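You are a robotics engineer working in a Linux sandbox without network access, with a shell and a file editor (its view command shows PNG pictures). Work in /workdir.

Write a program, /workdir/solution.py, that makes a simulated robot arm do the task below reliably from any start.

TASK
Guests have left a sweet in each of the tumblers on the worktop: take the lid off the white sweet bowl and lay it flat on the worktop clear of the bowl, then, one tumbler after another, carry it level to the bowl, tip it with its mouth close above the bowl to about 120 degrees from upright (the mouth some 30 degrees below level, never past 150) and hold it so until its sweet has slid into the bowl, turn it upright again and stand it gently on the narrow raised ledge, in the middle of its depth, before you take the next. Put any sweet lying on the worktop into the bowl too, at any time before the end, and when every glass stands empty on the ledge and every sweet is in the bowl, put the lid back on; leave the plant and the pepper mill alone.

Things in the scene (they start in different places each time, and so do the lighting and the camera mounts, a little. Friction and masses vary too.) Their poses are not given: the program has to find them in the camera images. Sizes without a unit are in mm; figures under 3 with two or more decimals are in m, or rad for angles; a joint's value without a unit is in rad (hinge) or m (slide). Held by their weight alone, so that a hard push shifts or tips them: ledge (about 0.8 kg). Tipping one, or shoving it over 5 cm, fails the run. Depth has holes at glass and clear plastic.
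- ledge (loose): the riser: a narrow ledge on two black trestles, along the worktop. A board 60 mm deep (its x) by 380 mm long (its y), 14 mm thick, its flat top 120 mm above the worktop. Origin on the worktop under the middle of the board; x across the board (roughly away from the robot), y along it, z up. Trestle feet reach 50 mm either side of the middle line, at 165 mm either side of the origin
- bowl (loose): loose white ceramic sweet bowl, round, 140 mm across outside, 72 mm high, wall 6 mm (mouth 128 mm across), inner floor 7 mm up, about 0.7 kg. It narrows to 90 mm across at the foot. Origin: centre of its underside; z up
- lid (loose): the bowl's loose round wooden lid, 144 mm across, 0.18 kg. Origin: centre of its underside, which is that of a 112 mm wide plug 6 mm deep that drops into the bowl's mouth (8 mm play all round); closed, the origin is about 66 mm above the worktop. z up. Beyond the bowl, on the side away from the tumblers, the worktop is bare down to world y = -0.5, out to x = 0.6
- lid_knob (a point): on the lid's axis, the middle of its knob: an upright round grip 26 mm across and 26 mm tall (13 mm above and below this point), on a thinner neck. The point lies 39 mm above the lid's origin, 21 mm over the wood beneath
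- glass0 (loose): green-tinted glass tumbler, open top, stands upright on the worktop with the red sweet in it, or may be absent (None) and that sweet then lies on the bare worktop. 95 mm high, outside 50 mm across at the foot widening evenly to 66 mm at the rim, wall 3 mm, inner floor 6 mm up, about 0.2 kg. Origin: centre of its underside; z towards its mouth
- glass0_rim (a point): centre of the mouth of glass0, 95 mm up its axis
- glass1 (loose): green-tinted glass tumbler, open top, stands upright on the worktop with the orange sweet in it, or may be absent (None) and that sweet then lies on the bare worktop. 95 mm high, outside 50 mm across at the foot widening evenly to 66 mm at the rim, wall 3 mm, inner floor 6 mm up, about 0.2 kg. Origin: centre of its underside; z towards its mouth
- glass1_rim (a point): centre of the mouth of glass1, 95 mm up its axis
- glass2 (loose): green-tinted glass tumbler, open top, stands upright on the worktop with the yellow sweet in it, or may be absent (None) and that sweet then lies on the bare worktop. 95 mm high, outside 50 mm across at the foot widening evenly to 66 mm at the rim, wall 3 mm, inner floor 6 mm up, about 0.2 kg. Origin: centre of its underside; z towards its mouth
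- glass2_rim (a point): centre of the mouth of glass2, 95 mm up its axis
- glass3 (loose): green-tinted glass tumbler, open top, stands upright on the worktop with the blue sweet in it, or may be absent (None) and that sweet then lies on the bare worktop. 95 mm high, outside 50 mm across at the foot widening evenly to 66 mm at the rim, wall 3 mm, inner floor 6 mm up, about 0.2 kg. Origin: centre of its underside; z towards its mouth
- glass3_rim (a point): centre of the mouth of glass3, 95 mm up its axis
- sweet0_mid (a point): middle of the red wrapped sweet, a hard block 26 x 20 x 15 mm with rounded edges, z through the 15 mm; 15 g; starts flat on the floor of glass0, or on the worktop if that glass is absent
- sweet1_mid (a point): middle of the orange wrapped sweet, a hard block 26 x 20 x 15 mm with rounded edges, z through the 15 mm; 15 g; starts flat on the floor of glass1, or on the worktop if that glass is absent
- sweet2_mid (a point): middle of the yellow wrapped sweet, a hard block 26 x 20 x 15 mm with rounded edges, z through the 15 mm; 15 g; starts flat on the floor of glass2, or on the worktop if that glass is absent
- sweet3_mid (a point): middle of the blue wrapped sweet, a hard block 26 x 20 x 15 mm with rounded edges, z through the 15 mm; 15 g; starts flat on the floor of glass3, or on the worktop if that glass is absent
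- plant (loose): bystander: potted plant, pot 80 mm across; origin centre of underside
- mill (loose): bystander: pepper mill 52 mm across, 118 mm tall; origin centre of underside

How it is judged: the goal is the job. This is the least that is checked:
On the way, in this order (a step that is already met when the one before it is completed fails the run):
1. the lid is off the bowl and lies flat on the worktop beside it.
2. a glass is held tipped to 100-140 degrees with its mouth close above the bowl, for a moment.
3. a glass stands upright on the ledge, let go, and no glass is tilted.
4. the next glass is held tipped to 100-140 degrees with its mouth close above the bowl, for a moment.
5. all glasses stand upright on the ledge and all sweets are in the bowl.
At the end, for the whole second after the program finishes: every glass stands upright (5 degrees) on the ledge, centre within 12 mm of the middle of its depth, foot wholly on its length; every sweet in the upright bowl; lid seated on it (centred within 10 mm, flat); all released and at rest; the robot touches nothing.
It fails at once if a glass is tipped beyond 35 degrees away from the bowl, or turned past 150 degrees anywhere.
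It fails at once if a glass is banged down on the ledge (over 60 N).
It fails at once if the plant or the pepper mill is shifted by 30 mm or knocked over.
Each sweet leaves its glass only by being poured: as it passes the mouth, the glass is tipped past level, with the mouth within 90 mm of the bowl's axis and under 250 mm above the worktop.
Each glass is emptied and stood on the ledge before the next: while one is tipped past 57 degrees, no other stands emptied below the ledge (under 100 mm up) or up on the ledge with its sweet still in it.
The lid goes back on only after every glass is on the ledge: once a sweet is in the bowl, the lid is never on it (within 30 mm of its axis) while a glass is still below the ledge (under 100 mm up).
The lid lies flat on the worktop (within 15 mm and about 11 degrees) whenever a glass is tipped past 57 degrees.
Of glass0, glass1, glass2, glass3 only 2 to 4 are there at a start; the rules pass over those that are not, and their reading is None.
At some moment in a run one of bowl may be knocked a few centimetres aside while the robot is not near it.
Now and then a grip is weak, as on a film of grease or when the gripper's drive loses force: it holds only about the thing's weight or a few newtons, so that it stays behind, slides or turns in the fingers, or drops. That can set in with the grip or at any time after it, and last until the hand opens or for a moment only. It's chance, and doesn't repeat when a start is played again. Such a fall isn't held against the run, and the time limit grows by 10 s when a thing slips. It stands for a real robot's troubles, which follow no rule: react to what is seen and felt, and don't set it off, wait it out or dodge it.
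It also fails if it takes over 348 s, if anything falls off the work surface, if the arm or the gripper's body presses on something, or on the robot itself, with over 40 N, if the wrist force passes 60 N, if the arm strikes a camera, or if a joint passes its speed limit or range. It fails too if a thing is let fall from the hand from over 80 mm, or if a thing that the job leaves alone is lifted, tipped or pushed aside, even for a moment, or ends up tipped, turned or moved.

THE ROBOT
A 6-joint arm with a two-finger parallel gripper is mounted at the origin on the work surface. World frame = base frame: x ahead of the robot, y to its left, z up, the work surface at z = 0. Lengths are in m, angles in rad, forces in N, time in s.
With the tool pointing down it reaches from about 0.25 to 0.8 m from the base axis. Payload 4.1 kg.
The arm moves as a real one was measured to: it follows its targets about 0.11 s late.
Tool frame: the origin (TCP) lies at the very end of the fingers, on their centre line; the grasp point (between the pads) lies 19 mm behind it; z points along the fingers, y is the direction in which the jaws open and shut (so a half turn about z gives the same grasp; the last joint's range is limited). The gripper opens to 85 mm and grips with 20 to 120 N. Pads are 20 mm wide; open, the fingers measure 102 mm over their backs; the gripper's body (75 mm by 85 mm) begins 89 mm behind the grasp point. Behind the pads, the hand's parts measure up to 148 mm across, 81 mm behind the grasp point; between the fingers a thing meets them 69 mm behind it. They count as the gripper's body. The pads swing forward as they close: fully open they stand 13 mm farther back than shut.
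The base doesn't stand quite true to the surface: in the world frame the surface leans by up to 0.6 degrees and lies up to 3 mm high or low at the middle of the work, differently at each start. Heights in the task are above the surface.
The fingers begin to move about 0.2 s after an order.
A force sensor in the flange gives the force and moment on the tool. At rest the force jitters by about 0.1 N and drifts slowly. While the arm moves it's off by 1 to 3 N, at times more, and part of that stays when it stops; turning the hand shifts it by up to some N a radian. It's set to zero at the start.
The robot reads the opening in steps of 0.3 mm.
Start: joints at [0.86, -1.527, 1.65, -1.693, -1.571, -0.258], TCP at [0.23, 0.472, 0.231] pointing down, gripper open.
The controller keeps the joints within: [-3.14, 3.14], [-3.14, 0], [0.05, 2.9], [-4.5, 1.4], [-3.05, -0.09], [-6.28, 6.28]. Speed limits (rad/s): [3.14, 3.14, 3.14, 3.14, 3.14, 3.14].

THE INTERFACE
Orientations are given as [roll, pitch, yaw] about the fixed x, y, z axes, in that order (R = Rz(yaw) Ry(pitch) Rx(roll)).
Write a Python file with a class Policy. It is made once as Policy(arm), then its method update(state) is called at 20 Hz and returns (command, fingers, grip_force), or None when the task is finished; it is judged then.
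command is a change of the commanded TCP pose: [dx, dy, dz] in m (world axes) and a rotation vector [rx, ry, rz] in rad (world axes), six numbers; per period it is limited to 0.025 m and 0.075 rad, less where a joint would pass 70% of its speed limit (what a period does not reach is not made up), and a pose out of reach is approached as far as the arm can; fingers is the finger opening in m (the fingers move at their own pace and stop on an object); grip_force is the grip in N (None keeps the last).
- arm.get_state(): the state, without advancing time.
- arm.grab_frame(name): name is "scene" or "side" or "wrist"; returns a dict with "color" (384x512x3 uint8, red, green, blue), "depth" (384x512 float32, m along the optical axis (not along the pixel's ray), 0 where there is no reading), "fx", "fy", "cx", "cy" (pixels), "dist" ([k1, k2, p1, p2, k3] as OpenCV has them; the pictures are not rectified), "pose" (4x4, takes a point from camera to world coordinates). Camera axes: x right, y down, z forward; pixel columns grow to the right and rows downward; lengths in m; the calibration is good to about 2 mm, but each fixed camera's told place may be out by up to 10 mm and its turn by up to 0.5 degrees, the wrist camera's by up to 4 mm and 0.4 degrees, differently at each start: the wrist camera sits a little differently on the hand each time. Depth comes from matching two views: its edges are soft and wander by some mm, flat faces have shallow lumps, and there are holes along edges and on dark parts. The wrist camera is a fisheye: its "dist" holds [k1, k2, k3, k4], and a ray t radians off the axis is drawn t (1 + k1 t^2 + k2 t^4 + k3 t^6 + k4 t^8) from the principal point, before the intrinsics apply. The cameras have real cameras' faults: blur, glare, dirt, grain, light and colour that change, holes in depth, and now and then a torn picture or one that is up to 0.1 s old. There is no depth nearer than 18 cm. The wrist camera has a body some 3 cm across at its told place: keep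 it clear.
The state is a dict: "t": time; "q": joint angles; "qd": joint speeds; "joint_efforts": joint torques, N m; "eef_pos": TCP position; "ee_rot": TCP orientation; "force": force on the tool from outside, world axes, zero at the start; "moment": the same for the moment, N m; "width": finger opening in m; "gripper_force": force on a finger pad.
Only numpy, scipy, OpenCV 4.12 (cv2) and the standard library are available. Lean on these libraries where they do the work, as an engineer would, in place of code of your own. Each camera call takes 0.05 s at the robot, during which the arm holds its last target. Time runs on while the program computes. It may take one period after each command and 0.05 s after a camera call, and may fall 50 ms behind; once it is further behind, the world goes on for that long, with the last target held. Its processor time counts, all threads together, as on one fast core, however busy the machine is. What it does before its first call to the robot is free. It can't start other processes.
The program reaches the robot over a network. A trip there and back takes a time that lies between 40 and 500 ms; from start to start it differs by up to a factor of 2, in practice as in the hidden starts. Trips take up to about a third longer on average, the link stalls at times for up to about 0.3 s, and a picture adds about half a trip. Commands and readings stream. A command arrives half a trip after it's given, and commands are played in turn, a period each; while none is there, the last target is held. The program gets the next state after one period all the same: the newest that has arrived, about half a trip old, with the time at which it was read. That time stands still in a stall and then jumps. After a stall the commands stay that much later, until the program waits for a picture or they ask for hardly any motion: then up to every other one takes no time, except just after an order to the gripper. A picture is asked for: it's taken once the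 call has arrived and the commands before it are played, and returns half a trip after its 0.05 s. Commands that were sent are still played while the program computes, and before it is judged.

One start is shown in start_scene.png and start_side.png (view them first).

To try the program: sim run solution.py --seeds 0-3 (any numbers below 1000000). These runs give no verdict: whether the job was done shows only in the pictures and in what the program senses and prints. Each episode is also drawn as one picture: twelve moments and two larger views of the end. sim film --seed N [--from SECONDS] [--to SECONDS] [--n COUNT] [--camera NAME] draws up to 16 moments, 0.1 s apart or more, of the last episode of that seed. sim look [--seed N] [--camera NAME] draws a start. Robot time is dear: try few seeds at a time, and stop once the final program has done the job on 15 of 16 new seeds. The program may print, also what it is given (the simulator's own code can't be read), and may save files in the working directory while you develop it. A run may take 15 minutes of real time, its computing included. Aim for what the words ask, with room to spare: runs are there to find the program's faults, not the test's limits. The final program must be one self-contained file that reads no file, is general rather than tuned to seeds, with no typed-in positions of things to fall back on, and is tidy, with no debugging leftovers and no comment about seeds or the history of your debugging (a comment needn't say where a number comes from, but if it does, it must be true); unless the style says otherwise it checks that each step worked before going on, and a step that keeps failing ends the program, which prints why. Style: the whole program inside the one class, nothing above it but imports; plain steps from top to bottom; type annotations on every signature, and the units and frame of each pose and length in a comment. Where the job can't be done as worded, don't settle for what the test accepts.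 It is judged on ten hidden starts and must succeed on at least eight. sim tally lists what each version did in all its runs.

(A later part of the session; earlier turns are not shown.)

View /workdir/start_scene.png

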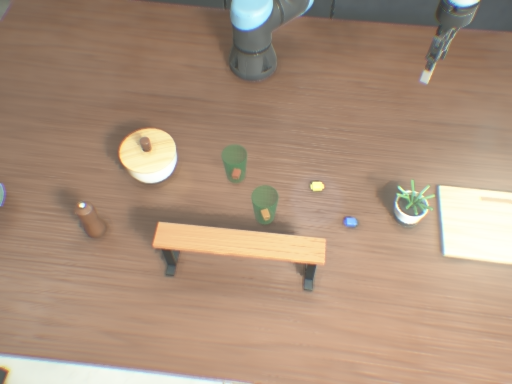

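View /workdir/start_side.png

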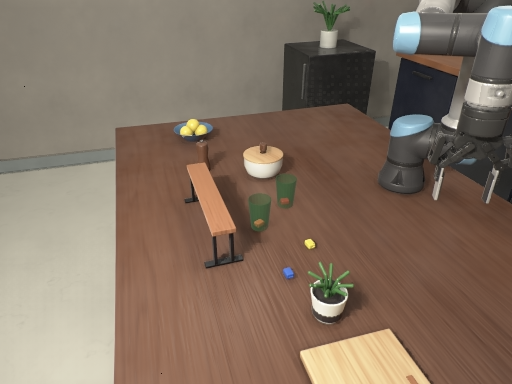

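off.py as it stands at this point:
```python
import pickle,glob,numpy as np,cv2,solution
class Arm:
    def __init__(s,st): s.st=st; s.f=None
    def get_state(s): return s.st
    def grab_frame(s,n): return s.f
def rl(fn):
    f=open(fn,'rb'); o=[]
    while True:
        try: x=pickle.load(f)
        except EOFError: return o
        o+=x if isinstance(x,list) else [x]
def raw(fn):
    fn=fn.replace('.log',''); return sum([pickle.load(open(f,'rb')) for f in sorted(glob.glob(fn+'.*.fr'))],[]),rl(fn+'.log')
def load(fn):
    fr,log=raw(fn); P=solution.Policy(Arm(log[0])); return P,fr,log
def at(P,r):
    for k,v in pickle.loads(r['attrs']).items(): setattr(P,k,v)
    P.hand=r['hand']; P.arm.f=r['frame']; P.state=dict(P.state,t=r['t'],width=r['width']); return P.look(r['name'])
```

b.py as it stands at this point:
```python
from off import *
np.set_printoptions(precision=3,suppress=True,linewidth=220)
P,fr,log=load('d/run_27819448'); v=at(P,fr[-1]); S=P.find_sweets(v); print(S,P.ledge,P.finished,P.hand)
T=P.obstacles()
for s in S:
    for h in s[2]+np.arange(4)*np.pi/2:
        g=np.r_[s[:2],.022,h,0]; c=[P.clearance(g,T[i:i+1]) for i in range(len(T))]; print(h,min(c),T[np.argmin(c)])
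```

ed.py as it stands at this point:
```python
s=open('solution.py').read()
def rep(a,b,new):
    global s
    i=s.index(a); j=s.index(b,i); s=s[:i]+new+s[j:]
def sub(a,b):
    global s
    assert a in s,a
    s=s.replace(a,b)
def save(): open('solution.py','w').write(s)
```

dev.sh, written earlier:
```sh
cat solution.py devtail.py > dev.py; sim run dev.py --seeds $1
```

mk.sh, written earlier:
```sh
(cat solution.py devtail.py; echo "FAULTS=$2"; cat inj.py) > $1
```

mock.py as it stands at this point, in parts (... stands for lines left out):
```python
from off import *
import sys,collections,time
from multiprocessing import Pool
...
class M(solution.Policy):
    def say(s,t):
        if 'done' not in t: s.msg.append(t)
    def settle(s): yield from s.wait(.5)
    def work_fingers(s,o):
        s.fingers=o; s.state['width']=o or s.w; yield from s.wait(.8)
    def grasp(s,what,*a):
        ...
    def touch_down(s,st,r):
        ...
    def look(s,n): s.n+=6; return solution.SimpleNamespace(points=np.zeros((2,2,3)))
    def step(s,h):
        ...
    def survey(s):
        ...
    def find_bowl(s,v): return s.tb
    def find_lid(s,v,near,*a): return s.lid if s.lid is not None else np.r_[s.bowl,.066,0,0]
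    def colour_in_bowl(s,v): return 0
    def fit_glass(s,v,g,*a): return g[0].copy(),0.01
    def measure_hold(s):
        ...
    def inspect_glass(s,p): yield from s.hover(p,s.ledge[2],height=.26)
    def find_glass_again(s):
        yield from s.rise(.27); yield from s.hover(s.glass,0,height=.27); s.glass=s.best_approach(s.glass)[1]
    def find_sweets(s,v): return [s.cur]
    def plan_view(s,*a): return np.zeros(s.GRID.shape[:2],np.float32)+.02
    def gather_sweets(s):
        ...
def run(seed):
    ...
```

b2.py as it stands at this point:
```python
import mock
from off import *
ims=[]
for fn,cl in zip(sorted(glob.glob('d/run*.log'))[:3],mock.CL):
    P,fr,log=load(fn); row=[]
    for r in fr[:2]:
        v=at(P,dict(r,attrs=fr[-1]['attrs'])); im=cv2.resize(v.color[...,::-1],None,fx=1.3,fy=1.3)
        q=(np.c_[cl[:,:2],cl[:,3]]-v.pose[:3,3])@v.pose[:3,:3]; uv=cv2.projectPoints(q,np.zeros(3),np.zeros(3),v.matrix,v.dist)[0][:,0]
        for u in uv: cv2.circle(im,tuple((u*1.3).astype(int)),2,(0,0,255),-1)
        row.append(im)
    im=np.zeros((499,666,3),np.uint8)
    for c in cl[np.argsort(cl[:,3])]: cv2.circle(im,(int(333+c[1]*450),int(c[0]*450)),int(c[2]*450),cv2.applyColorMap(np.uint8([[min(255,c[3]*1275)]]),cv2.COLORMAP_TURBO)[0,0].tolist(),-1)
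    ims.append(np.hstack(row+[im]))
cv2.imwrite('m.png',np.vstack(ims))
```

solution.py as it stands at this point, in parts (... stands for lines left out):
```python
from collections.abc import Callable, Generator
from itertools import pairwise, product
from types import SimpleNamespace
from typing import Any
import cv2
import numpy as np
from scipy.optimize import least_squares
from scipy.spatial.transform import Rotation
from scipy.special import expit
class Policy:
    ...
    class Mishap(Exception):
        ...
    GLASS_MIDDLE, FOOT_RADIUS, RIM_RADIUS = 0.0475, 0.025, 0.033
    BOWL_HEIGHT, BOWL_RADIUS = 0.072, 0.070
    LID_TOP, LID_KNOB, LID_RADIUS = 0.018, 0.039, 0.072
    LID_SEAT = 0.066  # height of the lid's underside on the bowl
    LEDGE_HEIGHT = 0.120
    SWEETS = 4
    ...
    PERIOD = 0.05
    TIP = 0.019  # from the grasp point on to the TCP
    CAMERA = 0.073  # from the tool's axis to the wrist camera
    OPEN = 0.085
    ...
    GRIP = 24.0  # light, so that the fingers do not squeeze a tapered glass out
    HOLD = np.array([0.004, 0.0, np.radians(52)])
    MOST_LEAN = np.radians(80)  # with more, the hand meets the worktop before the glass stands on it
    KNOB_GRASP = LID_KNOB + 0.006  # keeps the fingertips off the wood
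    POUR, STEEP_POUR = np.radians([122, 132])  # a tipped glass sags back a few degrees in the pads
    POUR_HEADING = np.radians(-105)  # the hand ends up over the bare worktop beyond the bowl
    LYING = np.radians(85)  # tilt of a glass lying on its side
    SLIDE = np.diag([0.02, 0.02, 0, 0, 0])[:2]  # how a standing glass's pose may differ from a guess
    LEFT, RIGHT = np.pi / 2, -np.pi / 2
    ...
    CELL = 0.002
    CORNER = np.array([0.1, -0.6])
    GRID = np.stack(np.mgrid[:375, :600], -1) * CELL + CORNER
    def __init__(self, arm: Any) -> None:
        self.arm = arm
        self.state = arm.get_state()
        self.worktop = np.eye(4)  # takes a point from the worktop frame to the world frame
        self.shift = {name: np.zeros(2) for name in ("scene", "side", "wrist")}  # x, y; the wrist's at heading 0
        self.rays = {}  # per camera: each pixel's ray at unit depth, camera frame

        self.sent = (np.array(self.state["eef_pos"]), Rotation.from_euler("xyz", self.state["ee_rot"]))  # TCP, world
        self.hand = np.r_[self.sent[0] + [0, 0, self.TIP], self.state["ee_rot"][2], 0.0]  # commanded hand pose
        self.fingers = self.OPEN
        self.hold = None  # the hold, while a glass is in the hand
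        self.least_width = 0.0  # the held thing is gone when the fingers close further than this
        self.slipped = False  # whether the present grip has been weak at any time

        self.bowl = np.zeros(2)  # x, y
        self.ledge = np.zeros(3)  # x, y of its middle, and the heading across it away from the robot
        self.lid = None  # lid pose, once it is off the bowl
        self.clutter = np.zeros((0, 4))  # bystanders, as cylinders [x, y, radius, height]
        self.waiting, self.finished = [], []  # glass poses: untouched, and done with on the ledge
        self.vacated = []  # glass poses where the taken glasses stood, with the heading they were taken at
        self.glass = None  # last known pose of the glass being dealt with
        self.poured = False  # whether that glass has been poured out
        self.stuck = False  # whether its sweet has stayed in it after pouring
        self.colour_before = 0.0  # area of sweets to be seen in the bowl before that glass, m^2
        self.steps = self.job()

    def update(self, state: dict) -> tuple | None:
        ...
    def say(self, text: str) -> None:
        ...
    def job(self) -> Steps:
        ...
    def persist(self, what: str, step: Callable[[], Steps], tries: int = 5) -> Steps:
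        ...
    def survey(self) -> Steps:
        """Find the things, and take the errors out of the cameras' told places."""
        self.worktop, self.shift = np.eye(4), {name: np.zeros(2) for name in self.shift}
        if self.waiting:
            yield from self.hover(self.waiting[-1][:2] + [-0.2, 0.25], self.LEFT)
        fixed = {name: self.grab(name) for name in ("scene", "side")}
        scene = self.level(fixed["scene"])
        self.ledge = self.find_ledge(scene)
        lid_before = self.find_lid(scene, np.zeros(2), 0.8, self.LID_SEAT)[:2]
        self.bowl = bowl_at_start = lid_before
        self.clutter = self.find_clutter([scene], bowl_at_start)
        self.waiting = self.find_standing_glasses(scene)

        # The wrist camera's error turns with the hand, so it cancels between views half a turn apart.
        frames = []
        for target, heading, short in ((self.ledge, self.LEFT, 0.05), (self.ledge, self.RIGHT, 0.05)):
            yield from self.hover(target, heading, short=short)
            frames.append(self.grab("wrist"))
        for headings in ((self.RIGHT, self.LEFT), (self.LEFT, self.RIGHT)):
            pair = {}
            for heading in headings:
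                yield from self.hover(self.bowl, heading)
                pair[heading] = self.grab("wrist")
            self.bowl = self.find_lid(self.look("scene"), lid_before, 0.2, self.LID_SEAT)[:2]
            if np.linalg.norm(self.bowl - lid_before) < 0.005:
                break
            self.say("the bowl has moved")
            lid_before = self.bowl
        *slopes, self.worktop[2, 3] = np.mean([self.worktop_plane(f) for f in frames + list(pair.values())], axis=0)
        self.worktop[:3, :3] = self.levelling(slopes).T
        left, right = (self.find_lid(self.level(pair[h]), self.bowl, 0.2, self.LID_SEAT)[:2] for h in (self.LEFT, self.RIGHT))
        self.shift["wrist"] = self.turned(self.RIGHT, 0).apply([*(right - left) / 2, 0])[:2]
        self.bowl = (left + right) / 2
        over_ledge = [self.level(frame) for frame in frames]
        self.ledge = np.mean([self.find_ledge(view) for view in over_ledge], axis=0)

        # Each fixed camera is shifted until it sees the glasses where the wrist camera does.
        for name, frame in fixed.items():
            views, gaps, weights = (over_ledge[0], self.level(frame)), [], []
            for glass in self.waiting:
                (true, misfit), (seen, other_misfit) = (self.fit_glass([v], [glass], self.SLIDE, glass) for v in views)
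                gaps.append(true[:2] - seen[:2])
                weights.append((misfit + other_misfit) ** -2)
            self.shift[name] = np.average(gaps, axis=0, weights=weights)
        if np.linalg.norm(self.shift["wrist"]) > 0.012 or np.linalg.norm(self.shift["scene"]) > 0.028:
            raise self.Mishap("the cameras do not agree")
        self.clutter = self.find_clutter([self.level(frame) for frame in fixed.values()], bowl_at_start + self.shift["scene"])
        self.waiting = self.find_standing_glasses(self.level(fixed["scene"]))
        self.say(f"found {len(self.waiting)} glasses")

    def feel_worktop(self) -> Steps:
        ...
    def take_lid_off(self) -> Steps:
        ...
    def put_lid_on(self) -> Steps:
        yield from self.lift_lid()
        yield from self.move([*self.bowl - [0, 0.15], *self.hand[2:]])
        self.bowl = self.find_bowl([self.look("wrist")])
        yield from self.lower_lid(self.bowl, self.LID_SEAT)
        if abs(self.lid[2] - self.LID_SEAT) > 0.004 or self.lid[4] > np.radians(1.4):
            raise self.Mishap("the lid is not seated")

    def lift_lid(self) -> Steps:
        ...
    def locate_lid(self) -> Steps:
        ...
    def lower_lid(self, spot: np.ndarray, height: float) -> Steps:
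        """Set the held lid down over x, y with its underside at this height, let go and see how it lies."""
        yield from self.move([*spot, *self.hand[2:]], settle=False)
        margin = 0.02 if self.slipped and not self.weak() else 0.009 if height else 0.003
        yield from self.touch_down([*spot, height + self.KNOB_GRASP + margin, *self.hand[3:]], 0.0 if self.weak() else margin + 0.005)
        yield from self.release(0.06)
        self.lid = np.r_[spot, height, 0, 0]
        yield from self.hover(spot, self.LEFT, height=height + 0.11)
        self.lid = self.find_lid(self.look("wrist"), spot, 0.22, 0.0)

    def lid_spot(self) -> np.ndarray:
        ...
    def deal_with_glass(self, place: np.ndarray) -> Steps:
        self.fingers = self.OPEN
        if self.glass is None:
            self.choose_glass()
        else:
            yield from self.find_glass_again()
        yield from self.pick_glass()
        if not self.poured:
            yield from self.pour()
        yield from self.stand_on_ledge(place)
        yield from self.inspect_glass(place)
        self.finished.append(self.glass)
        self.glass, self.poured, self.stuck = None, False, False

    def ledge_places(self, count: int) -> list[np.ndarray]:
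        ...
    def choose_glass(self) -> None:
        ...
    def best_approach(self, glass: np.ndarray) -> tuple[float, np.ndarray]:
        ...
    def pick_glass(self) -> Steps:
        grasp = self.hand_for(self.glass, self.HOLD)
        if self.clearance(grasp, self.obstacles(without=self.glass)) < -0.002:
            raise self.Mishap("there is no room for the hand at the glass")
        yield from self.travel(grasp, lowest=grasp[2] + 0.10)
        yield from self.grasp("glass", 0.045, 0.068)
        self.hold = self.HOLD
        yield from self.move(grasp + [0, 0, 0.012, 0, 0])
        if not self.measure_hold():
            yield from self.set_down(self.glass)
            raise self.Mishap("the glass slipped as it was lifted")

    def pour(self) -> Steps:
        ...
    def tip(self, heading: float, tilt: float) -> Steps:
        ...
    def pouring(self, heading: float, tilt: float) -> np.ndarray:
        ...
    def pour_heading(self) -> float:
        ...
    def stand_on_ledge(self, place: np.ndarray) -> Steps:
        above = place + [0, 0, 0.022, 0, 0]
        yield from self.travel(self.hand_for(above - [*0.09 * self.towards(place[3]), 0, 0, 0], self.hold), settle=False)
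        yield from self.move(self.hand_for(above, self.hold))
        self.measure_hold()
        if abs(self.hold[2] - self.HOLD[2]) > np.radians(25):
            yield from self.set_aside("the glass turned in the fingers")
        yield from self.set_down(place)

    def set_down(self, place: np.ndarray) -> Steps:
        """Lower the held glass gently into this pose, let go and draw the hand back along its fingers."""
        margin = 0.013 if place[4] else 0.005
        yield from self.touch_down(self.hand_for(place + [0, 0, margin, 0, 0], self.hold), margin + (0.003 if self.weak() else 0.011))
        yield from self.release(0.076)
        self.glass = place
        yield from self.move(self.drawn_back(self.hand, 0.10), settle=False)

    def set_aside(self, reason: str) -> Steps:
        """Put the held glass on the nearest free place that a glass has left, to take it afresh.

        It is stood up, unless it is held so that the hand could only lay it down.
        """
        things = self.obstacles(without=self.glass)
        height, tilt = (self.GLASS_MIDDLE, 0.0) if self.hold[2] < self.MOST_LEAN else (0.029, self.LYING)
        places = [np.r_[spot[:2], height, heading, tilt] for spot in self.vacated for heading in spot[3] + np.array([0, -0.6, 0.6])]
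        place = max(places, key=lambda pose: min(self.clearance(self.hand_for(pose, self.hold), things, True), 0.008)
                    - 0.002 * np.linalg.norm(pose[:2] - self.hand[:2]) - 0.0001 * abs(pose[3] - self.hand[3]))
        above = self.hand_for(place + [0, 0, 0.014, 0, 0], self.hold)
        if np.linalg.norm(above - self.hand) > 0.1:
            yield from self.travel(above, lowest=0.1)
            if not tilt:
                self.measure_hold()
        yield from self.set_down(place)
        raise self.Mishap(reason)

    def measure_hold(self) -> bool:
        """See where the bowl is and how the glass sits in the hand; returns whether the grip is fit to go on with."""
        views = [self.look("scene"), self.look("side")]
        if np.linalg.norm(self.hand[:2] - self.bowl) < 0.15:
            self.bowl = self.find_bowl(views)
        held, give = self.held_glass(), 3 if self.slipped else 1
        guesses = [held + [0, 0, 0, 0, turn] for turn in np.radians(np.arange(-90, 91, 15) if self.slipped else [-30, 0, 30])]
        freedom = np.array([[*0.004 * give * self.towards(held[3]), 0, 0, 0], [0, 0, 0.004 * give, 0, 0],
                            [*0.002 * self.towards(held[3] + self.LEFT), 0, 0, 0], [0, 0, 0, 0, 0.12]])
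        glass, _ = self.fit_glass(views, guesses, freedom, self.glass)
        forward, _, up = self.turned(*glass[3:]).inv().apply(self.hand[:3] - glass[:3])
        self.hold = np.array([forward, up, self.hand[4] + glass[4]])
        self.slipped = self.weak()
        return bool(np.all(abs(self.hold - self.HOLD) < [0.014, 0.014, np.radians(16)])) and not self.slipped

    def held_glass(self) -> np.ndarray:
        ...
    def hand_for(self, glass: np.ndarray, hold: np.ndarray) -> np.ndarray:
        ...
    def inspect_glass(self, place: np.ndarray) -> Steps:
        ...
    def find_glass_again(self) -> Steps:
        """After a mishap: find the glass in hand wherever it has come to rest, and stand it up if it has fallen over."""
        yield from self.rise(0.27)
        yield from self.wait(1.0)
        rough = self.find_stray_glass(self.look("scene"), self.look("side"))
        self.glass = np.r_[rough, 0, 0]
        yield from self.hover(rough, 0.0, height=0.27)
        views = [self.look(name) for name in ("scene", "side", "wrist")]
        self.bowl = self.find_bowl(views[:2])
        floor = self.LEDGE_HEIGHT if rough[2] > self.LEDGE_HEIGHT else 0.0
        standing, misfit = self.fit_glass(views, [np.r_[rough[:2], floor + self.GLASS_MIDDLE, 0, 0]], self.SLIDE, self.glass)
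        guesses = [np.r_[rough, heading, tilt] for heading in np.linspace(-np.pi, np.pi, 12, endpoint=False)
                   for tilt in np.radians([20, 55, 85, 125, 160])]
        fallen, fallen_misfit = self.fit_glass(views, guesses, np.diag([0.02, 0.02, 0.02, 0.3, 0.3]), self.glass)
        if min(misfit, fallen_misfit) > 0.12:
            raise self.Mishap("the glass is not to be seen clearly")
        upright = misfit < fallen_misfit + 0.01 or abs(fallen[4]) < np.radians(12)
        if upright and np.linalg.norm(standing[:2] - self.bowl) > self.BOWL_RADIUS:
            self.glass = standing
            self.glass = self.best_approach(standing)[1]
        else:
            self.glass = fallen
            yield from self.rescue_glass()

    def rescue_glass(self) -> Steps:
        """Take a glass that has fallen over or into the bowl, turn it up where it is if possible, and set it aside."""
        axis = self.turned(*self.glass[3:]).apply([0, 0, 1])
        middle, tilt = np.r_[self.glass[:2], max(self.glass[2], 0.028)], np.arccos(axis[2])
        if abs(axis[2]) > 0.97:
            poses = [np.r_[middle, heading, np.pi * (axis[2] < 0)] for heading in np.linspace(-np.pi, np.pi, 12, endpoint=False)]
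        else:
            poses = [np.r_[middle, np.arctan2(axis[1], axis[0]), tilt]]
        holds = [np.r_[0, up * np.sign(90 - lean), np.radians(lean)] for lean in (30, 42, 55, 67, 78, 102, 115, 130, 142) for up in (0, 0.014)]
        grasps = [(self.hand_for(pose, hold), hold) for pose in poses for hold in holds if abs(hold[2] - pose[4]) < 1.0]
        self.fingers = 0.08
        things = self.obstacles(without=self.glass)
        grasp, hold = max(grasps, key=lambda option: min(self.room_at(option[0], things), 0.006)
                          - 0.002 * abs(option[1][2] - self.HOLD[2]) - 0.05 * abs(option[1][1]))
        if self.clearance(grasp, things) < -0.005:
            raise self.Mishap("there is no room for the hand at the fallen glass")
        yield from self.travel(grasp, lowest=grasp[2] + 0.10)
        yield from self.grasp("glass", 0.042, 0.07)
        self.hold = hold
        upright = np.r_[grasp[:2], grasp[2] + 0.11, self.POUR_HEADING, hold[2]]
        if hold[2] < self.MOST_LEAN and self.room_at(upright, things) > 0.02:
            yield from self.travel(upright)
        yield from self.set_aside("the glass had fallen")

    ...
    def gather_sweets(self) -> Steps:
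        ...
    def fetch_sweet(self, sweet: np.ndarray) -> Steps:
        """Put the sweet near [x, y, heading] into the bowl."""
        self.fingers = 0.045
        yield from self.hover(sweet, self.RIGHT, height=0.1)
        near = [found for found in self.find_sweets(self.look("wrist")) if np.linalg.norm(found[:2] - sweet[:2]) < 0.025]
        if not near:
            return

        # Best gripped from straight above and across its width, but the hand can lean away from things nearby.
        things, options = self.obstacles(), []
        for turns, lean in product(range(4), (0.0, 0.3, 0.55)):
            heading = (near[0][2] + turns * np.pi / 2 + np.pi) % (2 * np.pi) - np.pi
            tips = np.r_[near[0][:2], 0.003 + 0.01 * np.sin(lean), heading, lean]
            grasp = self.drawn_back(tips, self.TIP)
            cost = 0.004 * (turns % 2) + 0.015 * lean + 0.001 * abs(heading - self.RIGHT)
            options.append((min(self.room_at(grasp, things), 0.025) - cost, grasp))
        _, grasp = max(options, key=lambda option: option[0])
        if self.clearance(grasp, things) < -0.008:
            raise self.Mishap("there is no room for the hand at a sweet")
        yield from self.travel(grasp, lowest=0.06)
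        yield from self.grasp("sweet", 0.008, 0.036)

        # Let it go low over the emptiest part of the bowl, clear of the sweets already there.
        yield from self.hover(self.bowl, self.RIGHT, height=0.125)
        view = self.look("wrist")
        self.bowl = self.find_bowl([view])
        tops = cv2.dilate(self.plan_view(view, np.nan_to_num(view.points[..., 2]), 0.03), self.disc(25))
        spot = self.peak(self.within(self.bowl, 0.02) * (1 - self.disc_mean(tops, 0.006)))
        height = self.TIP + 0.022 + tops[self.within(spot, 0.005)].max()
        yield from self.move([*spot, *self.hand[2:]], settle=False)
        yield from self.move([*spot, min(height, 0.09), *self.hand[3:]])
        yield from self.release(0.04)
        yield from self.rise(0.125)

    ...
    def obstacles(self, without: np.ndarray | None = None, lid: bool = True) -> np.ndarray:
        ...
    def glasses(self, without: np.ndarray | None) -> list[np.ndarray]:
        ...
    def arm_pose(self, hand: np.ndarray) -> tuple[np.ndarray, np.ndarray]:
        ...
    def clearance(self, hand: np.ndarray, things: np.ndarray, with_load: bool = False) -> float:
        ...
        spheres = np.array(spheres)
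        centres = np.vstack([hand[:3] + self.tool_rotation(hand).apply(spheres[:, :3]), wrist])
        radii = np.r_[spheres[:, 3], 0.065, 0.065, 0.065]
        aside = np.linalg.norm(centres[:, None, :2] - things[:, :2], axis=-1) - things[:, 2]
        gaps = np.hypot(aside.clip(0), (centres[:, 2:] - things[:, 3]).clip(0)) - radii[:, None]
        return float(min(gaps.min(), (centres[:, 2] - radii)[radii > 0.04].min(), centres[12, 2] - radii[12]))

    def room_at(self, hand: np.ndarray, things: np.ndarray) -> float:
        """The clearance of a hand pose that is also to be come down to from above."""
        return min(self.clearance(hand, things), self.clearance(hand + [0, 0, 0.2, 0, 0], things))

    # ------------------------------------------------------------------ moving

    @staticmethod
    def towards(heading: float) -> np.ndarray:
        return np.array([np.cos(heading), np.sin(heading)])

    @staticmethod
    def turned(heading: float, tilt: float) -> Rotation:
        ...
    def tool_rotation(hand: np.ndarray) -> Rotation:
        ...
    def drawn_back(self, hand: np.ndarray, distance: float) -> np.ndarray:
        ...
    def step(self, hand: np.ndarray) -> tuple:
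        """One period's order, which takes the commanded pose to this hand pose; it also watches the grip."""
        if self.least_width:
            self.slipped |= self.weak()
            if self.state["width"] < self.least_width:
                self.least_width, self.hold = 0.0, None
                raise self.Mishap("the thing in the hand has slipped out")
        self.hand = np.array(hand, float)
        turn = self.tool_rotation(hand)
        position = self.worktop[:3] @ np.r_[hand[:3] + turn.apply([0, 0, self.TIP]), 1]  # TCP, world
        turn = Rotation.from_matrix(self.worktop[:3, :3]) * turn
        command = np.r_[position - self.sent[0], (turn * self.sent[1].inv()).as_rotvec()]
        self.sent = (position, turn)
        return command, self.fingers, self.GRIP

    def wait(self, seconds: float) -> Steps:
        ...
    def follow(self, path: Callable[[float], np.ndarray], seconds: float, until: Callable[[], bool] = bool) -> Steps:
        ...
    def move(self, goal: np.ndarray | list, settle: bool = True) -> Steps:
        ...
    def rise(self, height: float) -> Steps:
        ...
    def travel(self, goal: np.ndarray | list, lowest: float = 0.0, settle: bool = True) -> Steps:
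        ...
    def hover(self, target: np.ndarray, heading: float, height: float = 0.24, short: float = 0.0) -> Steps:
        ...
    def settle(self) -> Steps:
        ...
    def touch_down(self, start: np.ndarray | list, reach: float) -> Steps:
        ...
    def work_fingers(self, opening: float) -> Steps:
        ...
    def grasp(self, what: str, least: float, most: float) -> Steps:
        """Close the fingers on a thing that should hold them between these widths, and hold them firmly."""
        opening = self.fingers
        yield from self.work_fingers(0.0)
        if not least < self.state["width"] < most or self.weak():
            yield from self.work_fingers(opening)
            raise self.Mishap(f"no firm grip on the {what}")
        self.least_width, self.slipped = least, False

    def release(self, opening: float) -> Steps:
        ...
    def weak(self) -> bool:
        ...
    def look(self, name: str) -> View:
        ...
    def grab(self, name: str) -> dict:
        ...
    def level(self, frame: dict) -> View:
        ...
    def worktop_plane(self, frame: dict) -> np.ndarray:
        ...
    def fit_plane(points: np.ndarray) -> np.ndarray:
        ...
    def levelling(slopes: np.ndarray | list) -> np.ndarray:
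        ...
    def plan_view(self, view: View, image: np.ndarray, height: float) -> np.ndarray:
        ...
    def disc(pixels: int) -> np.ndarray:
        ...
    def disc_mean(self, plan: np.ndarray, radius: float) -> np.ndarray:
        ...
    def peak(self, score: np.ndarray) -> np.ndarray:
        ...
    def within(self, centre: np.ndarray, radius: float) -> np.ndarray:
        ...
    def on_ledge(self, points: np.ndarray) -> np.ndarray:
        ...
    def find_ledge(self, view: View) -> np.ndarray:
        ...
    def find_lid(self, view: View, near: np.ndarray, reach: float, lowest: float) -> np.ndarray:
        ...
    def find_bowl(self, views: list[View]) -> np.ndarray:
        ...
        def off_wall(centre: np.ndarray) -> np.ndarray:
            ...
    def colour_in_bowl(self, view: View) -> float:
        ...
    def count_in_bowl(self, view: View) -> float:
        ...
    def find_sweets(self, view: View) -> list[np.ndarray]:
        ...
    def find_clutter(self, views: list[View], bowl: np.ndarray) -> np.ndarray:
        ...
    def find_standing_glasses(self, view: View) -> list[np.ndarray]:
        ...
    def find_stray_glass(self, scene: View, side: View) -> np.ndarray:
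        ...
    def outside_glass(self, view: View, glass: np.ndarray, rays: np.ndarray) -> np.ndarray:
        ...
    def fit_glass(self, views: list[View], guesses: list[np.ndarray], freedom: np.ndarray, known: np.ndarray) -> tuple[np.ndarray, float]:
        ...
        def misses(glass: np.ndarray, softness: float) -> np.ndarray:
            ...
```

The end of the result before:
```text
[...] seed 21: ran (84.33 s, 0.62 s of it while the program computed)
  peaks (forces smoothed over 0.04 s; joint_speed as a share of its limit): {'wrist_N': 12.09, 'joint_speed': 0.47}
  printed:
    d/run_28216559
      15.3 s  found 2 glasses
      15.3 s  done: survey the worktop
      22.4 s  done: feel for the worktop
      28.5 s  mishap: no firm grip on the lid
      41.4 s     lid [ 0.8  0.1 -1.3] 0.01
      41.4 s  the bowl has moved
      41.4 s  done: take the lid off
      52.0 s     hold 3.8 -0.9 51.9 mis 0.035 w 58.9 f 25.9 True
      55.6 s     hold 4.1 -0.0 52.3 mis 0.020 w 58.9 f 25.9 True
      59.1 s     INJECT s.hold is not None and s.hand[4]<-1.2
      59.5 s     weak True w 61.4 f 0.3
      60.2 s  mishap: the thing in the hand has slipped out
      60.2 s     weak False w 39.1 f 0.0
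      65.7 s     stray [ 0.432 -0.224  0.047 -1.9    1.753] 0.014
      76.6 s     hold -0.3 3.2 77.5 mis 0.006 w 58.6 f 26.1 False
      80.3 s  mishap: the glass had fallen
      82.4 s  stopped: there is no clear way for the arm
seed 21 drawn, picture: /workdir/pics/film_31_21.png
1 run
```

```bash
cd /workdir; cat > b.py <<'E'
from off import *
np.set_printoptions(precision=3,suppress=True,linewidth=220)
P,fr,log=load('d/run_28216559'); v=at(P,fr[-1]); print(P.hand,P.arm_pose(P.hand)[0],P.vacated,log[-1]['q'])
for l in log:
    if 27<l['t']<28.6: print(round(l['width']*1e3,1),round(l['gripper_force'],1),end=' | ')
import mock
o=mock.M.pick_glass
def pg(s):
    T=s.obstacles(without=s.glass); print(s.glass,s.finished,[round(s.room_at(s.hand_for(np.r_[s.glass[:3],h,0],s.HOLD),T),3) for h in np.radians(np.arange(-130,131,20))],T[np.argmin(np.hypot(*(T[:,:2]-s.glass[:2]).T))]); yield from o(s)
mock.M.pick_glass=pg; mock.run(116)
E
python3 b.py | head -5
```

```text
[ 0.557  0.202  0.27  -1.92   1.353] [ 0.453 -0.48   0.304 -0.122 -2.317  2.936] [array([ 0.524,  0.11 ,  0.048, -1.92 ,  0.   ])] [ 0.454 -0.427  0.21  -0.065 -2.317  2.939]
59.9 0.0 | 56.5 0.0 | 49.1 0.0 | 42.9 0.0 | 34.2 0.0 | 27.8 0.0 | 24.4 24.8 | 24.4 24.9 | 24.4 24.9 | 24.4 24.9 | 24.4 24.9 | 25.4 5.4 | 25.4 5.4 | 25.4 5.4 | 25.4 5.4 | 25.4 5.4 | 25.4 5.4 | 25.4 5.4 | 25.4 5.4 | 25.4 5.6 | 25.4 5.9 | 25.4 5.9 | 25.4 5.9 | 25.4 5.9 | 29.0 0.0 | 36.5 0.0 | 43.9 0.0 | 50.1 0.0 | 58.6 0.0 | 59.9 0.0 | 59.9 0.0 | 59.9 0.0 | [ 0.523  0.117  0.048 -1.222  0.   ] [] [-0.02, 0.002, 0.017, 0.039, 0.045, 0.053, 0.066, -1.0, 0.061, 0.05, 0.043, 0.03, 0.01, -0.005] [0.651 0.141 0.032 0.12 ]
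[ 0.523  0.117  0.048 -1.222  0.   ] [] [-0.02, 0.002, 0.017, 0.039, 0.045, 0.053, 0.066, -1.0, 0.061, 0.05, 0.043, 0.03, 0.01, -0.005] [0.651 0.141 0.032 0.12 ]
[0.553 0.349 0.048 0.698 0.   ] [array([0.651, 0.146, 0.167, 0.11 , 0.   ])] [-1.0, -1.0, -0.039, -0.046, -0.034, -0.015, 0.004, 0.017, 0.034, 0.026, 0.003, -0.011, -0.055, -0.041] [0.516 0.464 0.025 0.096]
```

```bash
cd /workdir; python3 b.py | tail -4
```

```text
[ 0.557  0.202  0.27  -1.92   1.353] [ 0.453 -0.48   0.304 -0.122 -2.317  2.936] [array([ 0.524,  0.11 ,  0.048, -1.92 ,  0.   ])] [ 0.454 -0.427  0.21  -0.065 -2.317  2.939]
59.9 0.0 | 56.5 0.0 | 49.1 0.0 | 42.9 0.0 | 34.2 0.0 | 27.8 0.0 | 24.4 24.8 | 24.4 24.9 | 24.4 24.9 | 24.4 24.9 | 24.4 24.9 | 25.4 5.4 | 25.4 5.4 | 25.4 5.4 | 25.4 5.4 | 25.4 5.4 | 25.4 5.4 | 25.4 5.4 | 25.4 5.4 | 25.4 5.6 | 25.4 5.9 | 25.4 5.9 | 25.4 5.9 | 25.4 5.9 | 29.0 0.0 | 36.5 0.0 | 43.9 0.0 | 50.1 0.0 | 58.6 0.0 | 59.9 0.0 | 59.9 0.0 | 59.9 0.0 | [ 0.523  0.117  0.048 -1.222  0.   ] [] [-0.02, 0.002, 0.017, 0.039, 0.045, 0.053, 0.066, -1.0, 0.061, 0.05, 0.043, 0.03, 0.01, -0.005] [0.651 0.141 0.032 0.12 ]
[ 0.523  0.117  0.048 -1.222  0.   ] [] [-0.02, 0.002, 0.017, 0.039, 0.045, 0.053, 0.066, -1.0, 0.061, 0.05, 0.043, 0.03, 0.01, -0.005] [0.651 0.141 0.032 0.12 ]
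[0.553 0.349 0.048 0.698 0.   ] [array([0.651, 0.146, 0.167, 0.11 , 0.   ])] [-1.0, -1.0, -0.039, -0.046, -0.034, -0.015, 0.004, 0.017, 0.034, 0.026, 0.003, -0.011, -0.055, -0.041] [0.516 0.464 0.025 0.096]
```

```bash
cd /workdir; python3 - <<'E'
from ed import *
sub("        yield from self.rise(0.27)\n","        yield from self.move([*self.hand[:2], 0.27, self.hand[3], 0], settle=False)\n")
sub('''        place = max(places, key=lambda pose: min(self.clearance(self.hand_for(pose, self.hold), things, True), 0.008)
''','''        place = max(places, key=lambda pose: min(self.room_at(self.hand_for(pose, self.hold), things, True), 0.008)
''')
rep("    def room_at(","    # ------------------------------------------------------------------ moving",'''    def room_at(self, hand: np.ndarray, things: np.ndarray, with_load: bool = False) -> float:
        """The clearance of a hand pose that is also to be reached from above and left backwards."""
        poses = hand, hand + [0, 0, 0.2, 0, 0], self.drawn_back(hand, 0.1)
        return min(self.clearance(pose, things, with_load) for pose in poses)

''')
sub("min(self.room_at(option[0], things), 0.006)\n                          - 0.002 *","min(self.room_at(option[0], things), 0.005)\n                          - 0.006 *")
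save()
s=open('mock.py').read()
s=s.replace("yield from s.rise(.27); yield from s.hover(s.glass","yield from s.move([*s.hand[:2],.27,s.hand[3],0]); yield from s.hover(s.glass")
s=s.replace("        if 'done' not in t: s.msg.append(t)","""        if 'done' not in t: s.msg.append(t)
        if 'stopped' in t:
            T=s.obstacles(without=s.glass); print(t,s.hand,s.glass,s.finished,s.ledge,s.bowl)
            if s.glass is not None: print([round(s.room_at(s.hand_for(np.r_[s.glass[:3],h,0],s.HOLD),T),3) for h in np.radians(np.arange(-130,131,20))],T[np.argmin(np.hypot(*(T[:,:2]-s.glass[:2]).T))])""")
open('mock.py','w').write(s)
E
python3 mock.py 400
```

```text
stopped: could not empty a glass and stand it on the ledge in 5 tries [0.47 0.35 0.27 0.   0.  ] [0.55 0.35 0.05 1.57 0.  ] [array([ 0.67,  0.16,  0.17, -0.11,  0.  ]), array([ 0.66,  0.05,  0.17, -0.11,  0.  ])] [ 0.66  0.05 -0.11] [ 0.48 -0.24]
[-1.0, -1.0, -0.046, -0.046, -0.046, -0.046, -0.026, -0.021, -0.016, -0.012, -0.011, -0.002, -0.043, -0.055] [0.5  0.39 0.03 0.12]
stopped: could not empty a glass and stand it on the ledge in 5 tries [0.48 0.35 0.27 0.   0.  ] [0.55 0.35 0.05 1.57 0.  ] [array([0.65, 0.24, 0.17, 0.01, 0.  ]), array([0.65, 0.14, 0.17, 0.01, 0.  ]), array([0.65, 0.05, 0.17, 0.01, 0.  ])] [0.65 0.1  0.01] [ 0.45 -0.2 ]
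[-1.0, -1.0, -0.046, -0.046, -0.046, -0.046, -0.028, -0.021, -0.016, -0.012, -0.011, -0.006, -0.055, -0.046] [0.5  0.39 0.03 0.12]
152 3 2 131.95000000000002 ['mishap: there is no room for the hand at the glass', 'mishap: there is no room for the hand at the glass', 'mishap: there is no room for the hand at the glass', 'mishap: there is no room for the hand at the glass', 'mishap: there is no room for the hand at the glass', 'stopped: could not empty a glass and stand it on the ledge in 5 tries']
391 4 3 153.5 ['mishap: there is no room for the hand at the glass', 'mishap: there is no room for the hand at the glass', 'mishap: there is no room for the hand at the glass', 'mishap: there is no room for the hand at the glass', 'mishap: there is no room for the hand at the glass', 'stopped: could not empty a glass and stand it on the ledge in 5 tries']
[-1.19 -2.14  1.01 -4.   -2.62 -3.14] [ 0.87 -0.73  2.61 -0.83 -0.35  3.14] clutter [-4.92 -2.32 -1.68 -1.57 -0.88  2.4   2.77  2.97] T 269.90000000000003
```

```bash
cd /workdir; sed -i 's/self.obstacles(without=self.glass)) < -0.002/self.obstacles(without=self.glass)) < -0.008/' solution.py; sh mk.sh f2.py '["s.hold is not None and s.hand[4]<-1.2","s.hold is None and s.least_width<0.01 and s.hand[2]>0.1"]'; sim run f2.py --seeds 21-21 | grep -v "touch\|pick \["; sh dev.sh 24-27 > o.txt; grep -v "touch\|pick \[\|hold.*True" o.txt
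```

```text
seed 21: ran (228.47 s, 1.14 s of it while the program computed)
  peaks (forces smoothed over 0.04 s; joint_speed as a share of its limit): {'wrist_N': 10.86, 'joint_speed': 0.49}
  printed:
    d/run_28497292
      15.3 s  found 2 glasses
      15.3 s  done: survey the worktop
      22.4 s  done: feel for the worktop
      35.9 s     lid [ 1.3 -0.5 -1.3] 0.12
      35.9 s  the bowl has moved
      35.9 s  done: take the lid off
      46.6 s     hold 3.2 1.7 51.0 mis 0.006 w 59.1 f 25.9 True
      50.2 s     hold 3.8 0.8 50.8 mis 0.017 w 59.1 f 25.9 True
      53.6 s     INJECT s.hold is not None and s.hand[4]<-1.2
      54.0 s     weak True w 62.7 f 0.0
      54.7 s  mishap: the thing in the hand has slipped out
      54.7 s     weak False w 39.1 f 0.0
      60.4 s     stray [ 0.426 -0.22   0.042 -1.43   1.617] 0.007
      71.1 s     hold -0.1 2.5 76.8 mis 0.005 w 58.6 f 28.1 False
      74.9 s  mishap: the glass had fallen
      80.7 s     stray [ 0.521  0.109  0.046 -2.032  0.016] 0.007
      87.5 s     hold 3.7 1.1 51.0 mis 0.005 w 59.4 f 25.9 True
      91.1 s     hold 4.0 1.1 51.0 mis 0.007 w 59.4 f 25.9 True
     101.1 s     hold 4.9 0.1 50.8 mis 0.022 w 59.4 f 25.9 True
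     105.5 s     hold 3.3 -0.5 52.4 mis 0.013 w 59.4 f 25.9 True
     112.4 s     placed [0.  0.1] mis 0.009
     112.4 s  done: empty a glass and stand it on the ledge
     118.7 s     hold 2.7 0.1 51.3 mis 0.005 w 59.1 f 26.1 True
     121.8 s     hold 1.2 -0.4 54.4 mis 0.006 w 58.6 f 23.5 True
     131.9 s     hold 0.7 -0.6 48.7 mis 0.008 w 58.1 f 27.4 True
     136.6 s     hold -2.5 -1.0 47.3 mis 0.018 w 58.1 f 27.4 True
     143.2 s     placed [0.1 1.7] mis 0.007
     143.2 s  done: empty a glass and stand it on the ledge
     155.4 s     INJECT s.hold is None and s.least_width<0.01 and s.hand[2]>0.1
     155.8 s     weak True w 27.8 f 0.0
     156.5 s  mishap: the thing in the hand has slipped out
     156.5 s     weak False w 2.1 f 0.0
     170.8 s  mishap: no firm grip on the sweet
     207.9 s     count 3.97
     207.9 s  done: gather the loose sweets
     226.8 s     lid [ 0.9 -0.  -1.4] 0.13
     226.8 s  done: put the lid back on
seed 21 drawn, picture: /workdir/pics/film_32_21.png
1 run
seed 24: ran (180.34 s, 0.61 s of it while the program computed)
  peaks (forces smoothed over 0.04 s; joint_speed as a share of its limit): {'wrist_N': 12.62, 'joint_speed': 0.49}
  printed:
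    d/run_28769007
      14.9 s  found 4 glasses
      14.9 s  done: survey the worktop
      19.9 s  done: feel for the worktop
      32.9 s     lid [ 1.  -0.9 -1.1] 0.04
      32.9 s  done: take the lid off
      46.0 s  the bowl has moved
      51.3 s  the sweet is in the bowl
      65.7 s     placed [0.5 1.6] mis 0.007
      65.7 s  done: empty a glass and stand it on the ledge
      79.8 s  the sweet is in the bowl
      94.5 s     placed [0.8 2.2] mis 0.008
      94.5 s  done: empty a glass and stand it on the ledge
     108.2 s  the sweet is in the bowl
     122.9 s     placed [0.6 2.2] mis 0.005
     122.9 s  done: empty a glass and stand it on the ledge
     138.2 s  the sweet is in the bowl
     153.7 s     placed [0.4 1.7] mis 0.005
     153.7 s  done: empty a glass and stand it on the ledge
     160.2 s     count 4.12
     160.2 s  done: gather the loose sweets
     178.7 s     lid [ 0.4  0.  -0.5] 0.01
     178.7 s  done: put the lid back on
seed 25: ran (168.64 s, 0.32 s of it while the program computed)
  peaks (forces smoothed over 0.04 s; joint_speed as a share of its limit): {'wrist_N': 14.23, 'joint_speed': 0.49}
  printed:
    d/run_28769022
      16.3 s  found 2 glasses
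      16.3 s  done: survey the worktop
      23.1 s  done: feel for the worktop
      37.8 s     lid [ 0.6 -0.  -1.1] 0.15
      37.8 s  done: take the lid off
      58.3 s  the sweet is in the bowl
      74.5 s     placed [ 1.4 -0.9] mis 0.006
      74.5 s  done: empty a glass and stand it on the ledge
      91.7 s  the sweet is in the bowl
     107.9 s     placed [-1.2 -0.9] mis 0.005
     107.9 s  done: empty a glass and stand it on the ledge
     119.5 s     weak True w 19.8 f 2.7
     119.6 s     weak False w 17.7 f 30.9
     145.8 s     count 4.53
     145.8 s  done: gather the loose sweets
     166.8 s     lid [-0.   0.2 -0.6] 0.08
     166.8 s  done: put the lid back on
seed 26: ran (187.44 s, 0.45 s of it while the program computed)
  peaks (forces smoothed over 0.04 s; joint_speed as a share of its limit): {'wrist_N': 10.72, 'joint_speed': 0.49}
  printed:
    d/run_28768990
      15.5 s  the bowl has moved
      21.3 s  found 3 glasses
      21.3 s  done: survey the worktop
      32.7 s  done: feel for the worktop
      47.1 s     lid [ 1.  -0.2 -1.4] 0.04
      47.1 s  done: take the lid off
      68.3 s  the sweet is in the bowl
      83.8 s     placed [1.4 0.9] mis 0.007
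      83.8 s  done: empty a glass and stand it on the ledge
      99.2 s  the sweet is in the bowl
     115.3 s     placed [2.4 0.5] mis 0.006
     115.3 s  done: empty a glass and stand it on the ledge
     148.1 s     placed [2.1 0.7] mis 0.006
     148.1 s  done: empty a glass and stand it on the ledge
     166.1 s     count 4.00
     166.1 s  done: gather the loose sweets
     185.7 s     lid [ 0.5 -0.2 -1.7] 0.11
     185.7 s  done: put the lid back on
seed 27: ran (155.9 s, 0.33 s of it while the program computed)
  peaks (forces smoothed over 0.04 s; joint_speed as a share of its limit): {'wrist_N': 14.22, 'joint_speed': 0.48}
  printed:
    d/run_28769016
      15.6 s  found 2 glasses
      15.6 s  done: survey the worktop
      22.2 s  done: feel for the worktop
      36.1 s     lid [ 0.7 -0.2 -1.3] 0.11
      36.1 s  done: take the lid off
      72.1 s     placed [ 1.7 -1.1] mis 0.009
      72.1 s  done: empty a glass and stand it on the ledge
     105.8 s     placed [ 2.4 -1. ] mis 0.006
     105.8 s  done: empty a glass and stand it on the ledge
     134.9 s     count 4.10
     134.9 s  done: gather the loose sweets
     154.2 s     lid [ 0.3  0.5 -1.4] 0.11
     154.2 s  done: put the lid back on
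seed 24 drawn, picture: /workdir/pics/film_36_24.png
seed 25 drawn, picture: /workdir/pics/film_36_25.png
seed 26 drawn, picture: /workdir/pics/film_36_26.png
seed 27 drawn, picture: /workdir/pics/film_36_27.png
4 run
```

```bash
cd /workdir; cat > b.py <<'E'
from off import *
np.set_printoptions(precision=1,suppress=True,linewidth=220)
for fn in sorted(glob.glob('d/run*.log')):
    P,fr,log=load(fn); o=[]
    for r in fr:
        if r['name']=='wrist' and abs(r['hand'][2]-.26)<.002:
            v=at(P,r); g=P.fit_glass([v],[P.glass],P.SLIDE,P.glass)[0]
            top=P.plan_view(v,abs(v.points[...,2]-.12)<.012,.12)>.5; q=P.on_ledge(P.GRID[top]); ga=P.on_ledge(g[:3])
            q=q[(abs(q[:,0])<.05)&(abs(q[:,1])<.17)]; mids=[]
            for a in np.arange(-.17,.17,.004):
                z=q[abs(q[:,1]-a)<.002,0]
                if len(z)>40 and np.ptp(z)>.05: mids.append((a,(z.min()+z.max())/2))
            m=np.array(mids); c=np.polyval(np.polyfit(*m.T,1),ga[1])
            p=v.points.reshape(-1,3); fl=p[np.hypot(*(p[:,:2]-P.glass[:2]).T)<.02,2]-.12
            o.append(f"{(ga[0]-c)*1e3:5.1f}(board {c*1e3:4.1f}, n {len(fl)}/{((fl>.015)&(fl<.04)).sum()})")
    if o: print(fn[6:14],*o)
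E
python3 b.py
python3 - <<'E'
from ed import *
sub('''        if self.waiting:
            yield from self.hover(self.waiting[-1][:2] + [-0.2, 0.25], self.LEFT)
''','''        if not np.allclose(self.hand, self.home):
            yield from self.travel(self.home)
''')
sub("        self.fingers = self.OPEN\n        self.hold = None","        self.home = self.hand  # out of the fixed cameras' way\n        self.fingers = self.OPEN\n        self.hold = None")
sub("        self.slipped = False  # whether the present grip has been weak at any time","        self.width = 0.0  # the finger opening when the held thing was last known to sit well\n        self.slipped = False  # whether the grip has been weak, or that opening has changed, since then")
sub("self.slipped |= self.weak()",'self.slipped |= self.weak() or abs(self.state["width"] - self.width) > 0.0015')
sub("self.least_width, self.slipped = least, False",'self.least_width, self.width, self.slipped = least, self.state["width"], False')
sub("        self.slipped = self.weak()\n",'        self.width, self.slipped = self.state["width"], self.weak()\n')
sub("yield from self.move([*self.bowl - [0, 0.15], *self.hand[2:]])","yield from self.move([*self.bowl + 0.7 * (self.lid_spot() - self.bowl), *self.hand[2:]])")
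sub("        yield from self.move([*spot, *self.hand[2:]], settle=False)\n        margin","        yield from self.move([*spot, self.hand[2], self.freest_heading([*spot, height + self.KNOB_GRASP]), 0], settle=False)\n        margin")
sub('''        height = self.TIP + 0.022 + tops[self.within(spot, 0.005)].max()
        yield from self.move([*spot, *self.hand[2:]], settle=False)
        yield from self.move([*spot, min(height, 0.09), *self.hand[3:]])
''','''        low = [*spot, min(self.TIP + 0.022 + tops[self.within(spot, 0.005)].max(), 0.09)]
        yield from self.move([*spot, self.hand[2], self.freest_heading(low), 0], settle=False)
        yield from self.move([*low, *self.hand[3:]])
''')
sub("    def room_at(",'''    def freest_heading(self, position: list[float]) -> float:
        """The heading near the present one that leaves a downward hand at x, y, z the most room."""
        things = self.obstacles(lid=False)
        turn = max((0.0, -0.5, 0.5, -1.0, 1.0), key=lambda turn: min(self.clearance(np.r_[position, self.hand[3] + turn, 0], things), 0.012))
        return self.hand[3] + turn

    def room_at(''')
rep("        above = place + [0, 0, 0.022, 0, 0]","    def set_down(",'''        above = place + [0, 0, 0.022, 0, 0]
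        before = above - [*0.09 * self.towards(place[3]), 0, 0, 0]
        yield from self.travel(self.hand_for(before, self.hold), settle=False)
        if self.slipped:
            yield from self.settle()
            self.measure_hold()
            if abs(self.hold[2] - self.HOLD[2]) > np.radians(25):
                yield from self.set_aside("the glass turned in the fingers")
            yield from self.move(self.hand_for(before, self.hold), settle=False)
        yield from self.move(self.hand_for(above, self.hold))
        self.measure_hold()
        if abs(self.hold[2] - self.HOLD[2]) > np.radians(25):
            yield from self.set_aside("the glass turned in the fingers")
        yield from self.set_down(place)

''')
save()
E
```

```text
22647236  -1.4(board  0.1, n 205/0)  -1.4(board -0.4, n 200/0)
22655876  -2.2(board -0.4, n 208/0)  -2.5(board -0.3, n 207/0)  -2.6(board -0.2, n 207/0)  -0.8(board -2.0, n 210/0)
26623318  -0.7(board -0.4, n 199/0)
26623450  -1.3(board -1.4, n 203/0)  -0.8(board -1.0, n 205/0)
26623453  -2.1(board -1.2, n 205/0)  -3.6(board -0.3, n 204/0)  -3.6(board -0.2, n 203/0)
26623463   0.0(board -1.2, n 199/0)  -1.3(board  0.6, n 196/0)   0.1(board  0.9, n 201/0)
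27323377  -1.3(board  0.1, n 199/0)  -1.5(board  0.6, n 200/0)
27819342  -1.5(board  0.2, n 206/0)  -1.8(board  0.3, n 207/0)  -2.9(board  0.6, n 207/0)  -6.6(board  4.3, n 202/0)
27819380  -1.7(board  0.8, n 202/0)  -0.4(board  0.3, n 201/0)  -0.0(board -0.5, n 199/0)  -0.3(board  1.2, n 204/0)
27819439  -2.7(board  0.2, n 207/0)  -3.7(board  0.6, n 205/0)
27819448  -3.4(board -0.2, n 204/0)  -2.0(board -0.5, n 202/0)
28497292  -2.6(board -0.1, n 207/0)  -2.7(board  0.5, n 206/0)
28768990  -1.2(board -2.3, n 194/0)  -2.6(board  0.0, n 197/0)  -4.7(board  1.4, n 196/0)
28769007   0.9(board  0.4, n 199/0)   0.5(board  0.6, n 197/0)   1.4(board -0.7, n 197/0)  -0.2(board  1.1, n 199/0)
28769016   0.1(board -0.7, n 203/0)   0.1(board -0.3, n 202/0)
28769022   0.5(board  0.7, n 200/0)  -0.7(board  0.8, n 201/0)
```

```bash
cd /workdir; python3 - <<'E'
from ed import *
rep("        if self.slipped:\n            yield from self.settle()","        yield from self.set_down(place)\n\n    def set_down",'''        for pose in (before, above) if self.slipped else (above,):
            yield from self.move(self.hand_for(pose, self.hold))
            self.measure_hold()
            if abs(self.hold[2] - self.HOLD[2]) > np.radians(25):
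                yield from self.set_aside("the glass turned in the fingers")
''')
save()
E
sh mk.sh f2.py '["s.hold is not None and s.hand[4]<-0.9 and len(s.finished)==1"]'; cat >> f2.py <<'E'
    def tip(s,h,t):
        if t>1 and not hasattr(s,'_k'): s._k=1; t=1.0
        yield from super().tip(h,t)
E
sim run f2.py --seeds 12-12 | grep -v "touch"; python3 mock.py 120
```

```text
seed 12: ran (263.16 s, 1.75 s of it while the program computed)
  peaks (forces smoothed over 0.04 s; joint_speed as a share of its limit): {'wrist_N': 44.51, 'joint_speed': 0.49}
  printed:
    d/run_29066718
      16.0 s  the bowl has moved
      21.9 s  found 3 glasses
      21.9 s  done: survey the worktop
      32.8 s  done: feel for the worktop
      47.3 s     lid [ 0.3 -0.1 -1.2] 0.21
      47.3 s  done: take the lid off
      47.3 s     pick [ 0.428  0.013  0.048 -1.047  0.   ] gap 0.037
      57.0 s     hold 0.5 -0.4 53.2 mis 0.007 w 57.1 f 30.4 True
      60.2 s     hold 2.4 -1.3 51.5 mis 0.022 w 57.1 f 30.3 True
      69.1 s     hold 4.0 -2.3 52.6 mis 0.033 w 57.1 f 30.3 True
      73.9 s     hold 1.6 1.8 54.0 mis 0.013 w 57.1 f 30.3 True
      81.7 s     placed [ 1.9 -0.1] mis 0.011
      81.7 s  mishap: the sweet is still in the glass
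      85.2 s     stray [0.671 0.198 0.175 1.074 2.9  ] 0.041
      85.2 s     pick [ 0.67   0.196  0.167 -1.396  0.   ] gap 0.032
      92.5 s     hold 3.3 2.3 53.0 mis 0.012 w 57.8 f 25.9 True
      96.4 s     hold 5.9 -1.1 50.0 mis 0.036 w 57.8 f 25.9 True
     107.5 s     hold 5.3 -4.2 46.1 mis 0.018 w 57.8 f 25.8 True
     112.1 s     hold 2.1 -1.3 42.9 mis 0.025 w 57.8 f 26.0 True
     119.5 s     placed [1.5 0.1] mis 0.010
     119.5 s  done: empty a glass and stand it on the ledge
     119.5 s     pick [ 0.445  0.243  0.048 -1.222  0.   ] gap 0.060
     126.2 s     hold 4.1 0.1 51.7 mis 0.006 w 57.8 f 25.8 True
     130.2 s     hold 5.7 -1.5 50.1 mis 0.009 w 57.8 f 25.8 True
     133.3 s     INJECT s.hold is not None and s.hand[4]<-0.9 and len(s.finished)==1
     133.8 s     weak True w 60.4 f 0.0
     134.5 s  mishap: the thing in the hand has slipped out
     134.5 s     weak False w 40.3 f 0.0
     139.9 s     stray [ 0.453 -0.214  0.047 -1.343  1.674] 0.010
     152.2 s     hold 0.5 2.9 55.0 mis 0.007 w 57.8 f 26.0 True
     156.3 s  mishap: the glass had fallen
     161.6 s     stray [ 0.427  0.014  0.059 -2.138  2.987] 0.036
     161.6 s     pick [ 0.428  0.013  0.048 -1.047  0.   ] gap 0.038
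     168.0 s     hold 3.9 -0.1 51.6 mis 0.007 w 58.1 f 26.1 True
     171.3 s     hold 5.2 -1.5 54.2 mis 0.050 w 57.3 f 29.0 True
     176.2 s  the sweet is in the bowl
     179.9 s     hold 6.4 -1.7 55.0 mis 0.045 w 57.3 f 29.0 True
     184.8 s     hold 3.4 1.1 55.2 mis 0.020 w 57.3 f 29.0 True
     192.6 s     placed [ 1.2 -0.2] mis 0.010
     192.6 s  done: empty a glass and stand it on the ledge
     192.6 s     pick [ 0.529  0.132  0.048 -1.396  0.   ] gap 0.044
     199.3 s     hold 3.6 0.1 52.1 mis 0.007 w 59.4 f 26.1 True
     202.9 s     hold 7.1 -1.5 50.7 mis 0.017 w 59.4 f 26.1 True
     207.8 s  the sweet is in the bowl
     211.5 s     hold 6.7 -4.6 39.9 mis 0.008 w 59.4 f 26.3 True
     216.3 s     hold 1.1 -1.8 37.9 mis 0.012 w 59.4 f 26.4 True
     222.8 s     placed [1.3 1.7] mis 0.005
     222.8 s  done: empty a glass and stand it on the ledge
     240.9 s     count 4.02
     240.9 s  done: gather the loose sweets
     261.4 s     lid [-0.4  0.3 -1. ] 0.03
     261.4 s  done: put the lid back on
seed 12 drawn, picture: /workdir/pics/film_37_12.png
1 run
[-1.19 -2.14  1.03 -3.88 -2.62 -3.12] [ 0.85 -0.8   2.61 -0.84 -0.35  3.14] clutter [ 0.35  0.86  2.57  8.18  8.31  9.62 10.98 11.57] T 257.3
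```

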